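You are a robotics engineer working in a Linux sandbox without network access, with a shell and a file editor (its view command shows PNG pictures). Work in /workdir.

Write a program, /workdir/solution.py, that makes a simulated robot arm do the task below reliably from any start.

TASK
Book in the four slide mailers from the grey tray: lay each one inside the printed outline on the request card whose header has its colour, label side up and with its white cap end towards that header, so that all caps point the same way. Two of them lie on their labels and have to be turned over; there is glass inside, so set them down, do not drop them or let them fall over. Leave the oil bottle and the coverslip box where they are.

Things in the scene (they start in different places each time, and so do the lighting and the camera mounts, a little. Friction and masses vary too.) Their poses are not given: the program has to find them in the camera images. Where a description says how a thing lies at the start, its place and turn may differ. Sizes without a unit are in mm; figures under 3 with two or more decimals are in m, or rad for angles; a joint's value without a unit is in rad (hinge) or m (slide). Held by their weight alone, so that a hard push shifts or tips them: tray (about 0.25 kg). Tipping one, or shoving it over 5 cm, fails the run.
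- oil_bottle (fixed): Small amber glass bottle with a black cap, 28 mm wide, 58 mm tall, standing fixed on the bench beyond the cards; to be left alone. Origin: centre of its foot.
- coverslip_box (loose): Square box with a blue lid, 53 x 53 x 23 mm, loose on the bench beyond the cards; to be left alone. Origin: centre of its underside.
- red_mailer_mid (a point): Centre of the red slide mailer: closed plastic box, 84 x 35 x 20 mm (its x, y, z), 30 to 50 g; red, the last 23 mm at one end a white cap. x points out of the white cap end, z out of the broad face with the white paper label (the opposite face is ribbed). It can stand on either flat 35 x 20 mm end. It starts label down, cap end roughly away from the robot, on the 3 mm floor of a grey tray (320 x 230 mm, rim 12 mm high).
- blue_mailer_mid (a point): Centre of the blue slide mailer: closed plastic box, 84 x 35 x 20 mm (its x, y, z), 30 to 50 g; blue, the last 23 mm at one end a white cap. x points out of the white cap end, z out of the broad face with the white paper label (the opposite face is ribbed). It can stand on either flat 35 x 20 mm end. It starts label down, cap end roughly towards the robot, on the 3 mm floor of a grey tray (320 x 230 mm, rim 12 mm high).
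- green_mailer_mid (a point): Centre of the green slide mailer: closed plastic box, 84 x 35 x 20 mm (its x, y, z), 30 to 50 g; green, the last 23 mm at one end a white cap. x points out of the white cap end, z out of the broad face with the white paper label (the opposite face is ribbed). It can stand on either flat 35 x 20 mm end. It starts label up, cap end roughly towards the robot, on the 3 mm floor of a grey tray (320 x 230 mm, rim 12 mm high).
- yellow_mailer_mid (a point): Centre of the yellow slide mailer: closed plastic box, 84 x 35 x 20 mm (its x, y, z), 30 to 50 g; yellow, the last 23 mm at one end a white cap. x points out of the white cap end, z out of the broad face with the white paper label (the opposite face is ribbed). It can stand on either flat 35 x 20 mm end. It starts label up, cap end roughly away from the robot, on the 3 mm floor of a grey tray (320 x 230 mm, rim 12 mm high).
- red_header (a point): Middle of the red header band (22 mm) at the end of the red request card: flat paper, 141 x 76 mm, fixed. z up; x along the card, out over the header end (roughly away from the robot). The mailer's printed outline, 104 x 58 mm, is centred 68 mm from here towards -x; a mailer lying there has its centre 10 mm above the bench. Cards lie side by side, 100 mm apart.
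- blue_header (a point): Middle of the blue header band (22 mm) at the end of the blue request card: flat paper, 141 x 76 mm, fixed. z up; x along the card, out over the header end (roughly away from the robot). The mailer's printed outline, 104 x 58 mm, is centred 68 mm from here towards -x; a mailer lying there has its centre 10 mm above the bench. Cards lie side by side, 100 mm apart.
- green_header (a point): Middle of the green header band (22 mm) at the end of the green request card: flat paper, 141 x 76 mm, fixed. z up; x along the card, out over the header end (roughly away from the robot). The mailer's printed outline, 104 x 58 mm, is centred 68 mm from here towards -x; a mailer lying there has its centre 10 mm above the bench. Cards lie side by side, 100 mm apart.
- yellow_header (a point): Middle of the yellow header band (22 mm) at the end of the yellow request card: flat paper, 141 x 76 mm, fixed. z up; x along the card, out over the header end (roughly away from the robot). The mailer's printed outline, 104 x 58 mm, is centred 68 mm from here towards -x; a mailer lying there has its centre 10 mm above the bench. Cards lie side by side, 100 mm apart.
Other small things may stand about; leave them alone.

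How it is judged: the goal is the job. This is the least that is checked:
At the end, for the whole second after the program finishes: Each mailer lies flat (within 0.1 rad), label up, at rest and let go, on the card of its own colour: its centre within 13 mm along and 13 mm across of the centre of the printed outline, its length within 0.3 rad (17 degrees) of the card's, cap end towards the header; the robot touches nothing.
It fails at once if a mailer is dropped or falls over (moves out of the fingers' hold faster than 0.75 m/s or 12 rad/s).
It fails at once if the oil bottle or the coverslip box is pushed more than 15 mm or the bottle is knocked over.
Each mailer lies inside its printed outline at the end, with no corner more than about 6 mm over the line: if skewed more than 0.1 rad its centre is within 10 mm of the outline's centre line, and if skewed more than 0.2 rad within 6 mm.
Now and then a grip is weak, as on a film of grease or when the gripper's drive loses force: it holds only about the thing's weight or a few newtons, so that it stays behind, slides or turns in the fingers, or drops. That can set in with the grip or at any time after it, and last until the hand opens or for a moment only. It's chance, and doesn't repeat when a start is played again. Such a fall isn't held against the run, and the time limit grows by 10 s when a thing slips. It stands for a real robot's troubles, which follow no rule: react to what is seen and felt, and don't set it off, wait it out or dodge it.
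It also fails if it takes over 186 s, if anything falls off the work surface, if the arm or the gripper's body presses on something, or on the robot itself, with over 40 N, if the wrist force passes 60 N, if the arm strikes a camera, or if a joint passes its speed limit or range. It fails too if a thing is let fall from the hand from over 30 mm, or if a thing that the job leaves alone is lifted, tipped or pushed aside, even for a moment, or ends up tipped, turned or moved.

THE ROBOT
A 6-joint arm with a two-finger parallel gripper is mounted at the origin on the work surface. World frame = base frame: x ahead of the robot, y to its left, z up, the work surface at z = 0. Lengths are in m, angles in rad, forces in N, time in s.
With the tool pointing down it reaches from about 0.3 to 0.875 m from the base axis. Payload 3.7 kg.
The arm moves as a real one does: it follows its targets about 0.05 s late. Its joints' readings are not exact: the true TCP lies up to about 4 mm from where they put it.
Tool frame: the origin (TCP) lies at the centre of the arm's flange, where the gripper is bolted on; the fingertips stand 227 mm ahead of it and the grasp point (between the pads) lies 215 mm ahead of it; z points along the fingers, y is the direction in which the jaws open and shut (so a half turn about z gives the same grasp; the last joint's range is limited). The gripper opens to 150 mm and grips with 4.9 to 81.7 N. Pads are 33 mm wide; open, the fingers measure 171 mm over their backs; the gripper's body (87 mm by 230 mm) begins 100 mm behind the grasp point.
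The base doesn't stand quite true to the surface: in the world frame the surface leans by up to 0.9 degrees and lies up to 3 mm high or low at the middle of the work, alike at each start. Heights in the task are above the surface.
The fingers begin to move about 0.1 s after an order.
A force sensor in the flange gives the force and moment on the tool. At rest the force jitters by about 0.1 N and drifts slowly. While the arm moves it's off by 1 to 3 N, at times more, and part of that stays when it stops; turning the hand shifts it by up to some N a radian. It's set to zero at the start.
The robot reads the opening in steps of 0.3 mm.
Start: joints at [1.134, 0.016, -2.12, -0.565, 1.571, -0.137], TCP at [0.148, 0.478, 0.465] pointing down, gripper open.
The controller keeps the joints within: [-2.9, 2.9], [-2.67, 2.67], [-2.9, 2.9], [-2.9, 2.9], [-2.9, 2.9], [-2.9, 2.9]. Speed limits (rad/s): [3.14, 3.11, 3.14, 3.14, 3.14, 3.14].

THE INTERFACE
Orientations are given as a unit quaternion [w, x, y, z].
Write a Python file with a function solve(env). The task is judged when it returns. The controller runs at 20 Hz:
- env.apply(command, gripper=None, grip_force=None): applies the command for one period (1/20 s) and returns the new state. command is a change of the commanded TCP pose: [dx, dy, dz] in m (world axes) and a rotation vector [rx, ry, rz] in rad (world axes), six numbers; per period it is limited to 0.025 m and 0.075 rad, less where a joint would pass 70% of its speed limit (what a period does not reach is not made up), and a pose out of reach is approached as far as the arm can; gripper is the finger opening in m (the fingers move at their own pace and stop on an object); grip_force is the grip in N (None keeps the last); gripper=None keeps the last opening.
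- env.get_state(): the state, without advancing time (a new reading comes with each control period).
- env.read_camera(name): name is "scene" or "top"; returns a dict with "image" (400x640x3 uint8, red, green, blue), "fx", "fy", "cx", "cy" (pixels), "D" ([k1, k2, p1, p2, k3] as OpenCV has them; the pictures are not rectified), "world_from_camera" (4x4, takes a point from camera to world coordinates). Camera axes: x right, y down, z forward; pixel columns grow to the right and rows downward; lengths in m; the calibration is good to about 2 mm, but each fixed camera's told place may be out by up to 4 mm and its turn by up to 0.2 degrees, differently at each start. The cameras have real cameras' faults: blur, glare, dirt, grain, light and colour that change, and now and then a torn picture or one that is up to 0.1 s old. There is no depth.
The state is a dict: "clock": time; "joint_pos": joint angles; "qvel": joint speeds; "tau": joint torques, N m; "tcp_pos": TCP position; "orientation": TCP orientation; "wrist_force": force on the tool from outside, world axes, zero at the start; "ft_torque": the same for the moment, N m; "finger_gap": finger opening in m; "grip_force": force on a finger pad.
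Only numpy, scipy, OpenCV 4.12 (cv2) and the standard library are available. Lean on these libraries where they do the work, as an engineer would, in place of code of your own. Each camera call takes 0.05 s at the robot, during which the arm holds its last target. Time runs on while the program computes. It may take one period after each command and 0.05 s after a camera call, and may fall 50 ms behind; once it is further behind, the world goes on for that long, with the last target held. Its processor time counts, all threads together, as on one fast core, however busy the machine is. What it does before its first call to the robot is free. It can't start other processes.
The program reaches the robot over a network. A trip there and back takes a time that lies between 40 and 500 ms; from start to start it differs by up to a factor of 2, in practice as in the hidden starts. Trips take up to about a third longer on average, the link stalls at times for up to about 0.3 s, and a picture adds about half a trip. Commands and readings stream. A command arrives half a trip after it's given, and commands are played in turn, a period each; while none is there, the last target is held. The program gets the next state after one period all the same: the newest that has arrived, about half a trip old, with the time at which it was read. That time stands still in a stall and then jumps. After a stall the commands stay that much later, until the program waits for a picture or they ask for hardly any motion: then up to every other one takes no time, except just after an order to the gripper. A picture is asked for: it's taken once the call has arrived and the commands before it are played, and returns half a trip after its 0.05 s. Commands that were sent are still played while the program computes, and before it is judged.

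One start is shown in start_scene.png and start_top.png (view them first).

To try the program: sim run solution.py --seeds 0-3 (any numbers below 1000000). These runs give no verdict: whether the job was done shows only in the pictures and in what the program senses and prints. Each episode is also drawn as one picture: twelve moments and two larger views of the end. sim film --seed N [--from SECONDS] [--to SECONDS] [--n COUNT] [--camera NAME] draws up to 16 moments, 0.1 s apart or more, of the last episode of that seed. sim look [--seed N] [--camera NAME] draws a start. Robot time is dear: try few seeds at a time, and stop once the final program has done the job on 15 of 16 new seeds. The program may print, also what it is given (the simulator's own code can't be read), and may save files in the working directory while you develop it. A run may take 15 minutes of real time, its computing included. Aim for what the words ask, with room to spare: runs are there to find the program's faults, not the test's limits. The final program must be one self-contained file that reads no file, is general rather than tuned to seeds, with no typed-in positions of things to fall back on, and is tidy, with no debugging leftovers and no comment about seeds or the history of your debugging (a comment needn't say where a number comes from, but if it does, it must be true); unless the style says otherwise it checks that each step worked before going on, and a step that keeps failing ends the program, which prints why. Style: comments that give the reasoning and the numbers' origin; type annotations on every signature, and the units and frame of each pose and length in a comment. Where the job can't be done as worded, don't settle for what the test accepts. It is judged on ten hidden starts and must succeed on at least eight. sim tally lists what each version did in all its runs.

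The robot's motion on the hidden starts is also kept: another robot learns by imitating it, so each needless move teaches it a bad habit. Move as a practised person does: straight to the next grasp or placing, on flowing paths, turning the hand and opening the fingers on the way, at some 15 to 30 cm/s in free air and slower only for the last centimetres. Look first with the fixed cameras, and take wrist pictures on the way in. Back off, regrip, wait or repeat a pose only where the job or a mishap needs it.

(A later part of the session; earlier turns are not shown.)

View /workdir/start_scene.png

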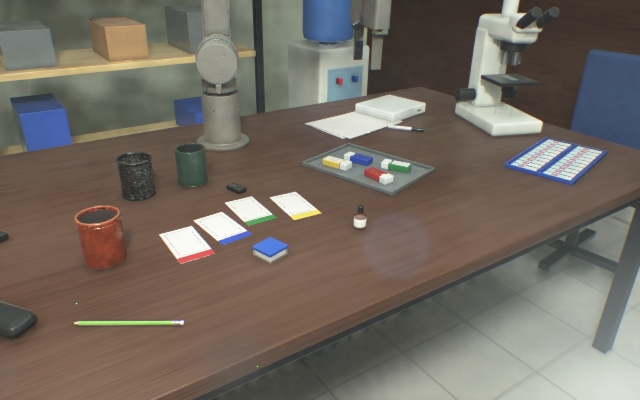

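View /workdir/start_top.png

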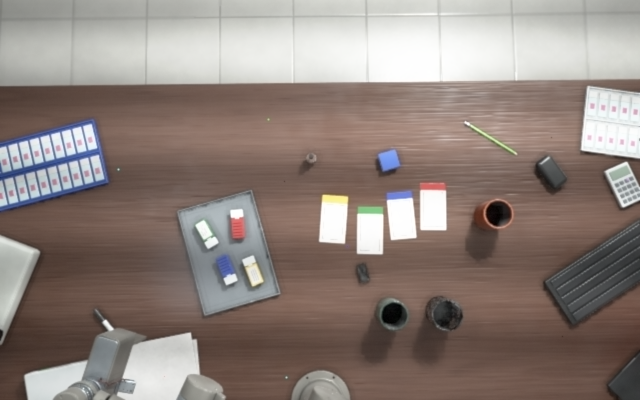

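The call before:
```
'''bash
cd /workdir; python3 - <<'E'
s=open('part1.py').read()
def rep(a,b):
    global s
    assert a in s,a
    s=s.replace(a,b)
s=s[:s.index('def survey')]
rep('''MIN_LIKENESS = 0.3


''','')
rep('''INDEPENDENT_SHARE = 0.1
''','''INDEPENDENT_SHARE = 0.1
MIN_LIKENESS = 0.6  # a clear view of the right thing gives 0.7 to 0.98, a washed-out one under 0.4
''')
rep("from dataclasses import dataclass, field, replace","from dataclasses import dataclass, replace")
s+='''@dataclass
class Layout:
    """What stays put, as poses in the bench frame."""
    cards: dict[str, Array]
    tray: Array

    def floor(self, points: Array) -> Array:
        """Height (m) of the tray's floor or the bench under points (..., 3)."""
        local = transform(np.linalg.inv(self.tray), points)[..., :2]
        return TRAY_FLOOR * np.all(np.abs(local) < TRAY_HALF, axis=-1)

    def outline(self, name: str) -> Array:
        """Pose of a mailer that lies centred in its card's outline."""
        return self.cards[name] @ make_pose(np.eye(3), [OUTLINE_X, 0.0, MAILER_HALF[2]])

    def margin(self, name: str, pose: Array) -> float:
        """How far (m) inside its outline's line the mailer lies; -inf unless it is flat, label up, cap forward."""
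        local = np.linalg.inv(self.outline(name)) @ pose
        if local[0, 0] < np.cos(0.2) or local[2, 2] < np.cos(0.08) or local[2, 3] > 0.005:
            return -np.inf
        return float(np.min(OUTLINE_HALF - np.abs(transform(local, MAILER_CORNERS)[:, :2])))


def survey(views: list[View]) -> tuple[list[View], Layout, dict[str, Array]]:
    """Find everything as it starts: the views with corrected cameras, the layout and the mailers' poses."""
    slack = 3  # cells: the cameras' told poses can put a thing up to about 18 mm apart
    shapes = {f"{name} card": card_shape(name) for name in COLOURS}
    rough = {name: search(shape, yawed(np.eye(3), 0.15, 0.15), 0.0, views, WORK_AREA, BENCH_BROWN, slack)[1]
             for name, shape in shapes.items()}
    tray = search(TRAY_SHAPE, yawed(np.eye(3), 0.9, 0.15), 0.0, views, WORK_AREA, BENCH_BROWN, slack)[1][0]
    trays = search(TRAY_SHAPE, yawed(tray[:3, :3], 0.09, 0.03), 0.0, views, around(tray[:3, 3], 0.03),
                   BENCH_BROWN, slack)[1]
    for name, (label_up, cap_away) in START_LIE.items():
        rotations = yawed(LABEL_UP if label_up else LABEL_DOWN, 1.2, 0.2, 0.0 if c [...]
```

```text
[  7.   1.  -1.  -3. -13.   7.]
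[ 0.  0. -1. -2. -1.  0.]
[ 1.  0. -0. -0. -1.  1.]
[ 1. -1.  1.  3. -1.  1.]
[ -1.   2.  -9. -19.   3.  -3.]
[  1.   2.  -9. -20.  -3.   3.]
data/p_000.pkl
  yellow w84 [637. 297.  20.  70.   0.] [547. -47.  17.  95.   0.]  cost 4.3 play 12  T 2.8 2.6 z 257 142 head 60 57 cpu 0.07 0.01 0.01
  green  w35 [616. 221.  20.  -8.   0.] [ 549. -250.   17. -178.    0.]  cost 5.2 play 11  T 2.7 3.6 z 142 142 head 60 105 cpu 0.03 0.01 0.01
  blue   w84 [ 455.  226.   20. -107.    0.] [ 455.  226.   20. -107.    0.]  cost 25.1 play 8  T 3.1 0.7 z 142 26 head 60 60 cpu 0.27 0.01 0.00
  blue   w84 [ 455.  226.   20. -107.    0.] [ 455.  226.   20. -107.    0.] R cost 23.0 play 7  T 0.1 0.7 z 20 26 head 60 60 cpu 0.28 0.00 0.00
  blue   w84 [ 455.  226.   20. -107.    0.] [ 455.  226.   20. -107.    0.] R cost 23.0 play 7  T 0.1 0.7 z 20 26 head 60 60 cpu 0.27 0.00 0.00
  blue   w84 [ 455.  226.   20. -107.    0.] [ 455.  226.   20. -107.    0.] R cost 23.0 play 7  T 0.1 0.7 z 20 26 head 60 60 cpu 0.27 0.00 0.00
  blue   w84 [ 455.  226.   20. -107.    0.] [ 455.  226.   20. -107.    0.] R cost 23.0 play 7  T 0.1 0.7 z 20 26 head 60 60 cpu 0.28 0.00 0.00
  blue   w84 [ 455.  226.   20. -107.    0.] [ 455.  226.   20. -107.    0.] R cost 23.0 play 7  T 0.1 0.7 z 20 26 head 60 60 cpu 0.27 0.00 0.00
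  blue   w84 [ 455.  226.   20. -107.    0.] [ 455.  226.   20. -107.    0.] R cost 23.0 play 7  T 0.1 0.7 z 20 26 head 60 60 cpu 0.26 0.00 0.00
  blue   w84 [ 455.  226.   20. -107.    0.] [ 455.  226.   20. -107.    0.] R cost 23.0 play 7  T 0.1 0.7 z 20 26 head 60 60 cpu 0.26 0.00 0.00
data/p_001.pkl
  yellow w84 [427.  34.  20.  90.   0.] [ 531. -152.   17.   90.    0.]  cost 3.3 play 12  T 2.9 1.9 z 257 87 head 60 57 cpu 0.05 0.01 0.01
  green  w84 [555.  86.  20.  98.   0.] [ 529. -254.   17.  -86.    0.]  cost 6.7 play 8  T 1.9 3.5 z 57 57 head 97 57 cpu 0.05 0.00 0.01
  red    w84 [557. 146.  28. -87. -45.] [565. 119.  28. -87.  45.]  cost 15.5 play 7  T 2.7 2.2 z 57 68 head 66 18 cpu 0.20 0.01 0.01
  red    w84 [566.  89.  28. -87. -45.] [526. -39.  25. -87.  45.] R cost 7.1 play 7  T 1.6 2.4 z 28 65 head 29 43 cpu 0.05 0.00 0.01
  blue   w84 [433. 120.  28.  88. -45.] [493. 111.  28. -79.  45.]  cost 20.6 play 7  T 3.7 4.4 z 65 68 head 9 20 cpu 0.25 0.01 0.01
  blue   w84 [499.  83.  28. -79. -60.] [ 538. -336.   24.  -83.   30.] R cost 7.7 play 7 TIGHT T 1.9 3.2 z 28 64 head 8 26 cpu 0.07 0.00 0.01
data/p_002.pkl
  yellow w84 [547. 368.  20. 104.   0.] [ 502. -243.   17.   91.    0.]  cost 6.7 play 11 TIGHT T 2.5 3.6 z 257 142 head 97 57 cpu 0.06 0.01 0.01
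  green  w84 [452. 274.  20. 108.   0.] [ 546. -349.   17.  -85.    0.]  cost 7.9 play 8  T 3.2 3.9 z 142 142 head 60 57 cpu 0.06 0.01 0.01
  blue   w84 [433. 343.  28. -81. -45.] [445. 316.  28. -81.  45.]  cost 15.3 play 7  T 3.9 2.2 z 142 68 head 18 18 cpu 0.25 0.02 0.01
  blue   w84 [449. 286.  28. -81. -45.] [ 528. -153.   25.   84.   45.] R cost 5.8 play 7  T 1.6 4.9 z 28 150 head 18 15 cpu 0.03 0.00 0.01
  red    w35 [601. 299.  20. 169.   0.] [601. 299.  20. 169.   0.]  cost 25.0 play 10  T 3.1 0.7 z 145 26 head 60 60 cpu 0.17 0.01 0.00
  red    w35 [601. 299.  20. 169.   0.] [601. 299.  20. 169.   0.] R cost 23.0 play 8  T 0.1 0.7 z 20 26 head 60 60 cpu 0.18 0.00 0.00
  red    w35 [601. 299.  20. 169.   0.] [601. 299.  20. 169.   0.] R cost 23.0 play 7  T 0.1 0.7 z 20 26 head 60 60 cpu 0.17 0.00 0.00
  red    w35 [601. 299.  20. 169.   0.] [601. 299.  20. 169.   0.] R cost 23.0 play 7  T 0.1 0.7 z 20 26 head 60 60 cpu 0.17 0.00 0.00
  red    w35 [601. 299.  20. 169.   0.] [601. 299.  20. 169.   0.] R cost 23.0 play 7  T 0.1 0.7 z 20 26 head 60 60 cpu 0.17 0.00 0.00
  red    w35 [601. 299.  20. 169.   0.] [601. 299.  20. 169.   0.] R cost 23.0 play 7  T 0.1 0.7 z 20 26 head 60 60 cpu 0.16 0.00 0.00
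data/p_003.pkl
  yellow w84 [696.  75.  20.  81.   0.] [ 501. -349.   17.   93.    0.]  cost 5.0 play 12  T 3.4 3.0 z 257 142 head 60 57 cpu 0.05 0.01 0.01
  green  w35 [542. 117.  20.   1.   0.] [ 527. -148.   17. -174.    0.]  cost 5.9 play 12  T 2.8 3.4 z 57 57 head 97 105 cpu 0.02 0.01 0.01
  blue   w84 [ 663.  139.   28. -102.  -45.] [ 697.  147.   28. -102.   45.]  cost 12.4 play 8  T 2.5 2.2 z 87 68 head 20 18 cpu 0.29 0.01 0.01
  blue   w84 [ 691.  118.   28. -102.  -45.] [511. -61.  25.  93.  45.] R cost 5.0 play 7  T 1.6 4.8 z 28 95 head 20 15 cpu 0.02 0.00 0.01
  red    w84 [553. 184.  28.  78.  45.] [557. 154.  28.  78. -45.]  cost 22.2 play 7  T 2.0 2.2 z 65 68 head 18 20 cpu 0.22 0.00 0.01
  red    w84 [551. 124.  28.  78.  45.] [ 517. -248.   25.   91.  -45.] R cost 15.4 play 7  T 1.6 3.1 z 28 65 head 18 -1 cpu 0.11 0.00 0.01
data/p_004.pkl
  yellow w35 [508. 127.  20.  34.   0.] [543. -52.  17.   2.   0.]  cost 3.8 play 12  T 2.8 1.8 z 257 87 head 60 57 cpu 0.05 0.01 0.01
  green  w84 [484. 213.  20. -79.   0.] [ 529. -246.   17.   91.    0.]  cost 5.9 play 10  T 2.4 3.4 z 142 87 head 97 57 cpu 0.02 0.01 0.01
  red    w84 [623. 134.  28.  90. -45.] [476. 139.  28. 108.  45.]  cost 11.1 play 8  T 2.7 2.5 z 87 68 head 18 23 cpu 0.22 0.01 0.01
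  red    w84 [466. 168.  28. 108. -45.] [ 528. -150.   25.   90.   45.] R cost 3.5 play 7  T 1.6 3.0 z 28 110 head 18 15 cpu 0.01 0.00 0.01
  blue   w84 [602. 218.  28. 103.  45.] [537. 179.  28. 103. -45.]  cost 24.3 play 7  T 2.5 2.2 z 95 68 head 18 20 cpu 0.24 0.01 0.01
  blue   w84 [544. 150.  28. 103.  45.] [ 503. -350.   25.  -94.  -45.] R cost 17.0 play 7  T 1.6 4.0 z 28 110 head 23 -35 cpu 0.10 0.00 0.01
data/p_005.pkl
  yellow w84 [465. 336.  20. 100.   0.] [ 549. -257.   17.   88.    0.]  cost 4.3 play 12  T 2.2 3.5 z 257 142 head 60 57 cpu 0.05 0.01 0.01
  green  w84 [600. 371.  20. 108.   0.] [ 498. -353.   17.  -91.    0.]  cost 8.5 play 8  T 3.6 4.0 z 142 142 head 60 57 cpu 0.05 0.01 0.01
  red    w84 [480. 267.  28. -97.  45.] [471. 286.  28. -97. -45.]  cost 15.5 play 8  T 3.6 2.2 z 142 68 head 46 9 cpu 0.19 0.02 0.01
  red    w84 [475. 316.  28. -97.  45.] [ 502. -154.   25.  -86.  -45.] R cost 4.6 play 7  T 1.6 3.6 z 28 150 head 20 15 cpu 0.01 0.00 0.01
  blue   w84 [611. 266.  20. -84.   0.] [611. 266.  20. -84.   0.]  cost 24.8 play 7  T 3.0 0.7 z 145 26 head 60 60 cpu 0.21 0.01 0.00
  blue   w84 [611. 266.  20. -84.   0.] [611. 266.  20. -84.   0.] R cost 23.0 play 7  T 0.1 0.7 z 20 26 head 60 60 cpu 0.21 0.00 0.00
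  blue   w84 [611. 266.  20. -84.   0.] [611. 266.  20. -84.   0.] R cost 23.0 play 7  T 0.1 0.7 z 20 26 head 60 60 cpu 0.21 0.00 0.00
  blue   w84 [611. 266.  20. -84.   0.] [611. 266.  20. -84.   0.] R cost 23.0 play 7  T 0.1 0.7 z 20 26 head 60 60 cpu 0.20 0.00 0.00
  blue   w84 [611. 266.  20. -84.   0.] [611. 266.  20. -84.   0.] R cost 23.0 play 7  T 0.1 0.7 z 20 26 head 60 60 cpu 0.20 0.00 0.00
  blue   w84 [611. 266.  20. -84.   0.] [611. 266.  20. -84.   0.] R cost 23.0 play 7  T 0.1 0.7 z 20 26 head 60 60 cpu 0.20 0.00 0.00
data/p_006.pkl
  yellow w84 [592. 274.  20.  99.   0.] [ 525. -350.   17.   87.    0.]  cost 4.9 play 12  T 2.7 3.6 z 257 142 head 60 57 cpu 0.02 0.01 0.01
  green  w35 [479. 204.  20.  20.   0.] [ 491. -146.   17. -174.    0.]  cost 6.4 play 11  T 3.1 3.7 z 87 87 head 60 105 cpu 0.04 0.01 0.01
  red    w84 [597. 190.  28. -57.  45.] [606. 209.  28. -70. -45.]  cost 11.9 play 8  T 2.9 2.3 z 117 68 head 39 18 cpu 0.24 0.01 0.01
  red    w84 [596. 238.  28. -70.  45.] [ 538. -260.   25.  -90.  -45.] R cost 4.1 play 7  T 1.6 3.7 z 28 150 head 18 15 cpu 0.01 0.00 0.01
  blue   w84 [494. 119.  28. -76. -45.] [461. 200.  28. -68.  45.]  cost 23.8 play 7 TIGHT T 2.5 2.3 z 95 68 head -11 18 cpu 0.22 0.01 0.00
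  blue   w84 [472. 172.  28. -68. -45.] [498. -58.  25.  89.  45.] R cost 4.5 play 7  T 1.6 4.3 z 28 110 head 39 15 cpu 0.01 0.00 0.01
data/p_007.pkl
  yellow w84 [574. 102.  20.  62.   0.] [ 528. -144.   17.   83.    0.]  cost 4.1 play 12  T 3.0 2.0 z 257 87 head 60 57 cpu 0.05 0.01 0.01
  green  w84 [460. 158.  20.  85.   0.] [ 550. -352.   17.  -95.    0.]  cost 6.5 play 8  T 2.5 3.5 z 142 87 head 60 57 cpu 0.04 0.01 0.01
  red    w35 [596. 171.  20. -31.   0.] [596. 171.  20. -31.   0.]  cost 25.2 play 10  T 3.0 0.7 z 87 26 head 60 60 cpu 0.19 0.01 0.00
  red    w35 [596. 171.  20. -31.   0.] [596. 171.  20. -31.   0.] R cost 23.0 play 8  T 0.1 0.7 z 20 26 head 60 60 cpu 0.19 0.00 0.00
  red    w35 [596. 171.  20. -31.   0.] [596. 171.  20. -31.   0.] R cost 23.0 play 7  T 0.1 0.7 z 20 26 head 60 60 cpu 0.18 0.00 0.00
  red    w35 [596. 171.  20. -31.   0.] [596. 171.  20. -31.   0.] R cost 23.0 play 7  T 0.1 0.7 z 20 26 head 60 60 cpu 0.18 0.00 0.00
  red    w35 [596. 171.  20. -31.   0.] [596. 171.  20. -31.   0.] R cost 23.0 play 7  T 0.1 0.7 z 20 26 head 60 60 cpu 0.17 0.00 0.00
  red    w35 [596. 171.  20. -31.   0.] [596. 171.  20. -31.   0.] R cost 23.0 play 7  T 0.1 0.7 z 20 26 head 60 60 cpu 0.18 0.00 0.00
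  red    w35 [596. 171.  20. -31.   0.] [596. 171.  20. -31.   0.] R cost 23.0 play 7  T 0.1 0.7 z 20 26 head 60 60 cpu 0.18 0.00 0.00
  red    w35 [596. 171.  20. -31.   0.] [596. 171.  20. -31.   0.] R cost 23.0 play 7  T 0.1 0.7 z 20 26 head 60 60 cpu 0.18 0.00 0.00
data/p_008.pkl
  yellow w84 [683.  95.  20. 100.   0.] [ 541. -256.   17.   93.    0.]  cost 6.3 play 11  T 3.3 2.8 z 257 142 head 60 57 cpu 0.05 0.01 0.01
  green  w84 [541. 108.  20.  76.   0.] [ 520. -154.   17.  -92.    0.]  cost 6.7 play 9  T 2.5 3.4 z 87 87 head 60 57 cpu 0.04 0.01 0.01
  blue   w84 [ 669.  190.   28. -107.  -45.] [661. 171.  28. -77.  45.]  cost 13.8 play 8  T 2.6 2.4 z 87 68 head 15 20 cpu 0.30 0.01 0.01
  blue   w84 [668. 141.  28. -77. -45.] [518. -63.  25.  89.  45.] R cost 5.3 play 7  T 1.6 4.2 z 28 110 head 18 15 cpu 0.04 0.00 0.01
  red    w84 [512. 180.  28. 102.  45.] [521. 157.  28. 105. -45.]  cost 23.5 play 7  T 1.9 2.2 z 65 68 head 18 18 cpu 0.24 0.00 0.01
  red    w84 [529. 128.  28. 105.  45.] [ 490. -346.   25.   85.  -45.] R cost 16.2 play 7  T 1.6 3.5 z 28 110 head 23 -17 cpu 0.12 0.00 0.01
data/p_009.pkl
  yellow w84 [587. 292.  20.  88.   0.] [ 519. -248.   17.   97.    0.]  cost 4.5 play 12  T 2.6 3.4 z 257 142 head 60 57 cpu 0.04 0.01 0.02
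  green  w84 [448. 311.  20.  87.   0.] [ 502. -354.   17.  -85.    0.]  cost 8.1 play 8  T 3.4 3.8 z 142 142 head 60 57 cpu 0.04 0.01 0.01
  blue   w84 [ 577.  200.   20. -113.    0.] [ 577.  200.   20. -113.    0.]  cost 25.2 play 9  T 3.4 0.7 z 142 26 head 60 60 cpu 0.25 0.01 0.00
  blue   w84 [ 577.  200.   20. -113.    0.] [ 577.  200.   20. -113.    0.] R cost 23.0 play 7  T 0.1 0.7 z 20 26 head 60 60 cpu 0.26 0.00 0.00
  blue   w84 [ 577.  200.   20. -113.    0.] [ 577.  200.   20. -113.    0.] R cost 23.0 play 7  T 0.1 0.7 z 20 26 head 60 60 cpu 0.25 0.00 0.00
  blue   w84 [ 577.  200.   20. -113.    0.] [ 577.  200.   20. -113.    0.] R cost 23.0 play 7  T 0.1 0.7 z 20 26 head 60 60 cpu 0.26 0.00 0.00
  blue   w84 [ 577.  200.   20. -113.    0.] [ 577.  200.   20. -113.    0.] R cost 23.0 play 7  T 0.1 0.7 z 20 26 head 60 60 cpu 0.27 0.00 0.00
  blue   w84 [ 577.  200.   20. -113.    0.] [ 577.  200.   20. -113.    0.] R cost 23.0 play 7  T 0.1 0.7 z 20 26 head 60 60 cpu 0.27 0.00 0.00
  blue   w84 [ 577.  200.   20. -113.    0.] [ 577.  200.   20. -113.    0.] R cost 23.0 play 7  T 0.1 0.7 z 20 26 head 60 60 cpu 0.26 0.00 0.00
  blue   w84 [ 577.  200.   20. -113.    0.] [ 577.  200.   20. -113.    0.] R cost 23.0 play 7  T 0.1 0.7 z 20 26 head 60 60 cpu 0.27 0.00 0.00
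data/p_010.pkl
  yellow w84 [570. 211.  20.  85.   0.] [ 511. -145.   17.   86.    0.]  cost 3.5 play 12  T 2.8 2.6 z 257 142 head 60 57 cpu 0.04 0.01 0.01
  green  w84 [435. 254.  20.  72.   0.] [ 510. -350.   17.  -89.    0.]  cost 7.2 play 8  T 2.9 3.6 z 142 142 head 60 57 cpu 0.04 0.01 0.01
  blue   w84 [ 596.  294.   20. -116.    0.] [ 596.  294.   20. -116.    0.]  cost 25.5 play 8  T 3.8 0.7 z 142 26 head 60 60 cpu 0.25 0.02 0.00
  blue   w84 [ 596.  294.   20. -116.    0.] [ 596.  294.   20. -116.    0.] R cost 23.0 play 7  T 0.1 0.7 z 20 26 head 60 60 cpu 0.24 0.00 0.00
  blue   w84 [ 596.  294.   20. -116.    0.] [ 596.  294.   20. -116.    0.] R cost 23.0 play 7  T 0.1 0.7 z 20 26 head 60 60 cpu 0.25 0.00 0.00
  blue   w84 [ 596.  294.   20. -116.    0.] [ 596.  294.   20. -116.    0.] R cost 23.0 play 7  T 0.1 0.7 z 20 26 head 60 60 cpu 0.24 0.00 0.00
  blue   w84 [ 596.  294.   20. -116.    0.] [ 596.  294.   20. -116.    0.] R cost 23.0 play 7  T 0.1 0.7 z 20 26 head 60 60 cpu 0.25 0.00 0.00
  blue   w84 [ 596.  294.   20. -116.    0.] [ 596.  294.   20. -116.    0.] R cost 23.0 play 7  T 0.1 0.7 z 20 26 head 60 60 cpu 0.25 0.00 0.00
  blue   w84 [ 596.  294.   20. -116.    0.] [ 596.  294.   20. -116.    0.] R cost 23.0 play 7  T 0.1 0.7 z 20 26 head 60 60 cpu 0.24 0.00 0.00
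  blue   w84 [ 596.  294.   20. -116.    0.] [ 596.  294.   20. -116.    0.] R cost 23.0 play 7  T 0.1 0.7 z 20 26 head 60 60 cpu 0.24 0.00 0.00
data/p_011.pkl
  yellow w84 [364. 222.  20.  81.   0.] [528. -52.  17.  86.   0.]  cost 2.9 play 12  T 2.2 2.5 z 257 142 head 60 57 cpu 0.02 0.01 0.01
  green  w35 [488. 332.  20.  25.   0.] [ 497. -148.   17. -174.    0.]  cost 6.5 play 11  T 2.8 4.0 z 142 142 head 60 97 cpu 0.05 0.01 0.01
Traceback (most recent call last):
  File "/workdir/tplan.py", line 24, in <module>
    p=arc(r.hand,unwound(r.hand,mv.pick),0,0,1)[0] if regrip else route(j.obstacles,j.obstacles.heights(list(j.mailers.values())),r.hand,mv.pick,mv.width+.02)
                                                                  ~~~~~^^^^^^^^^^^^^^^^^^^^^^^^^^^^^^^^^^^^^^^^^^^^^^^^^^^^^^^^^^^^^^^^^^^^^^^^^^^^^^^^^^^^^^^
  File "/workdir/core.py", line 939, in route
    raise Failure("the way to the next place leaves the arm's reach")
core.Failure: the way to the next place leaves the arm's reach
```

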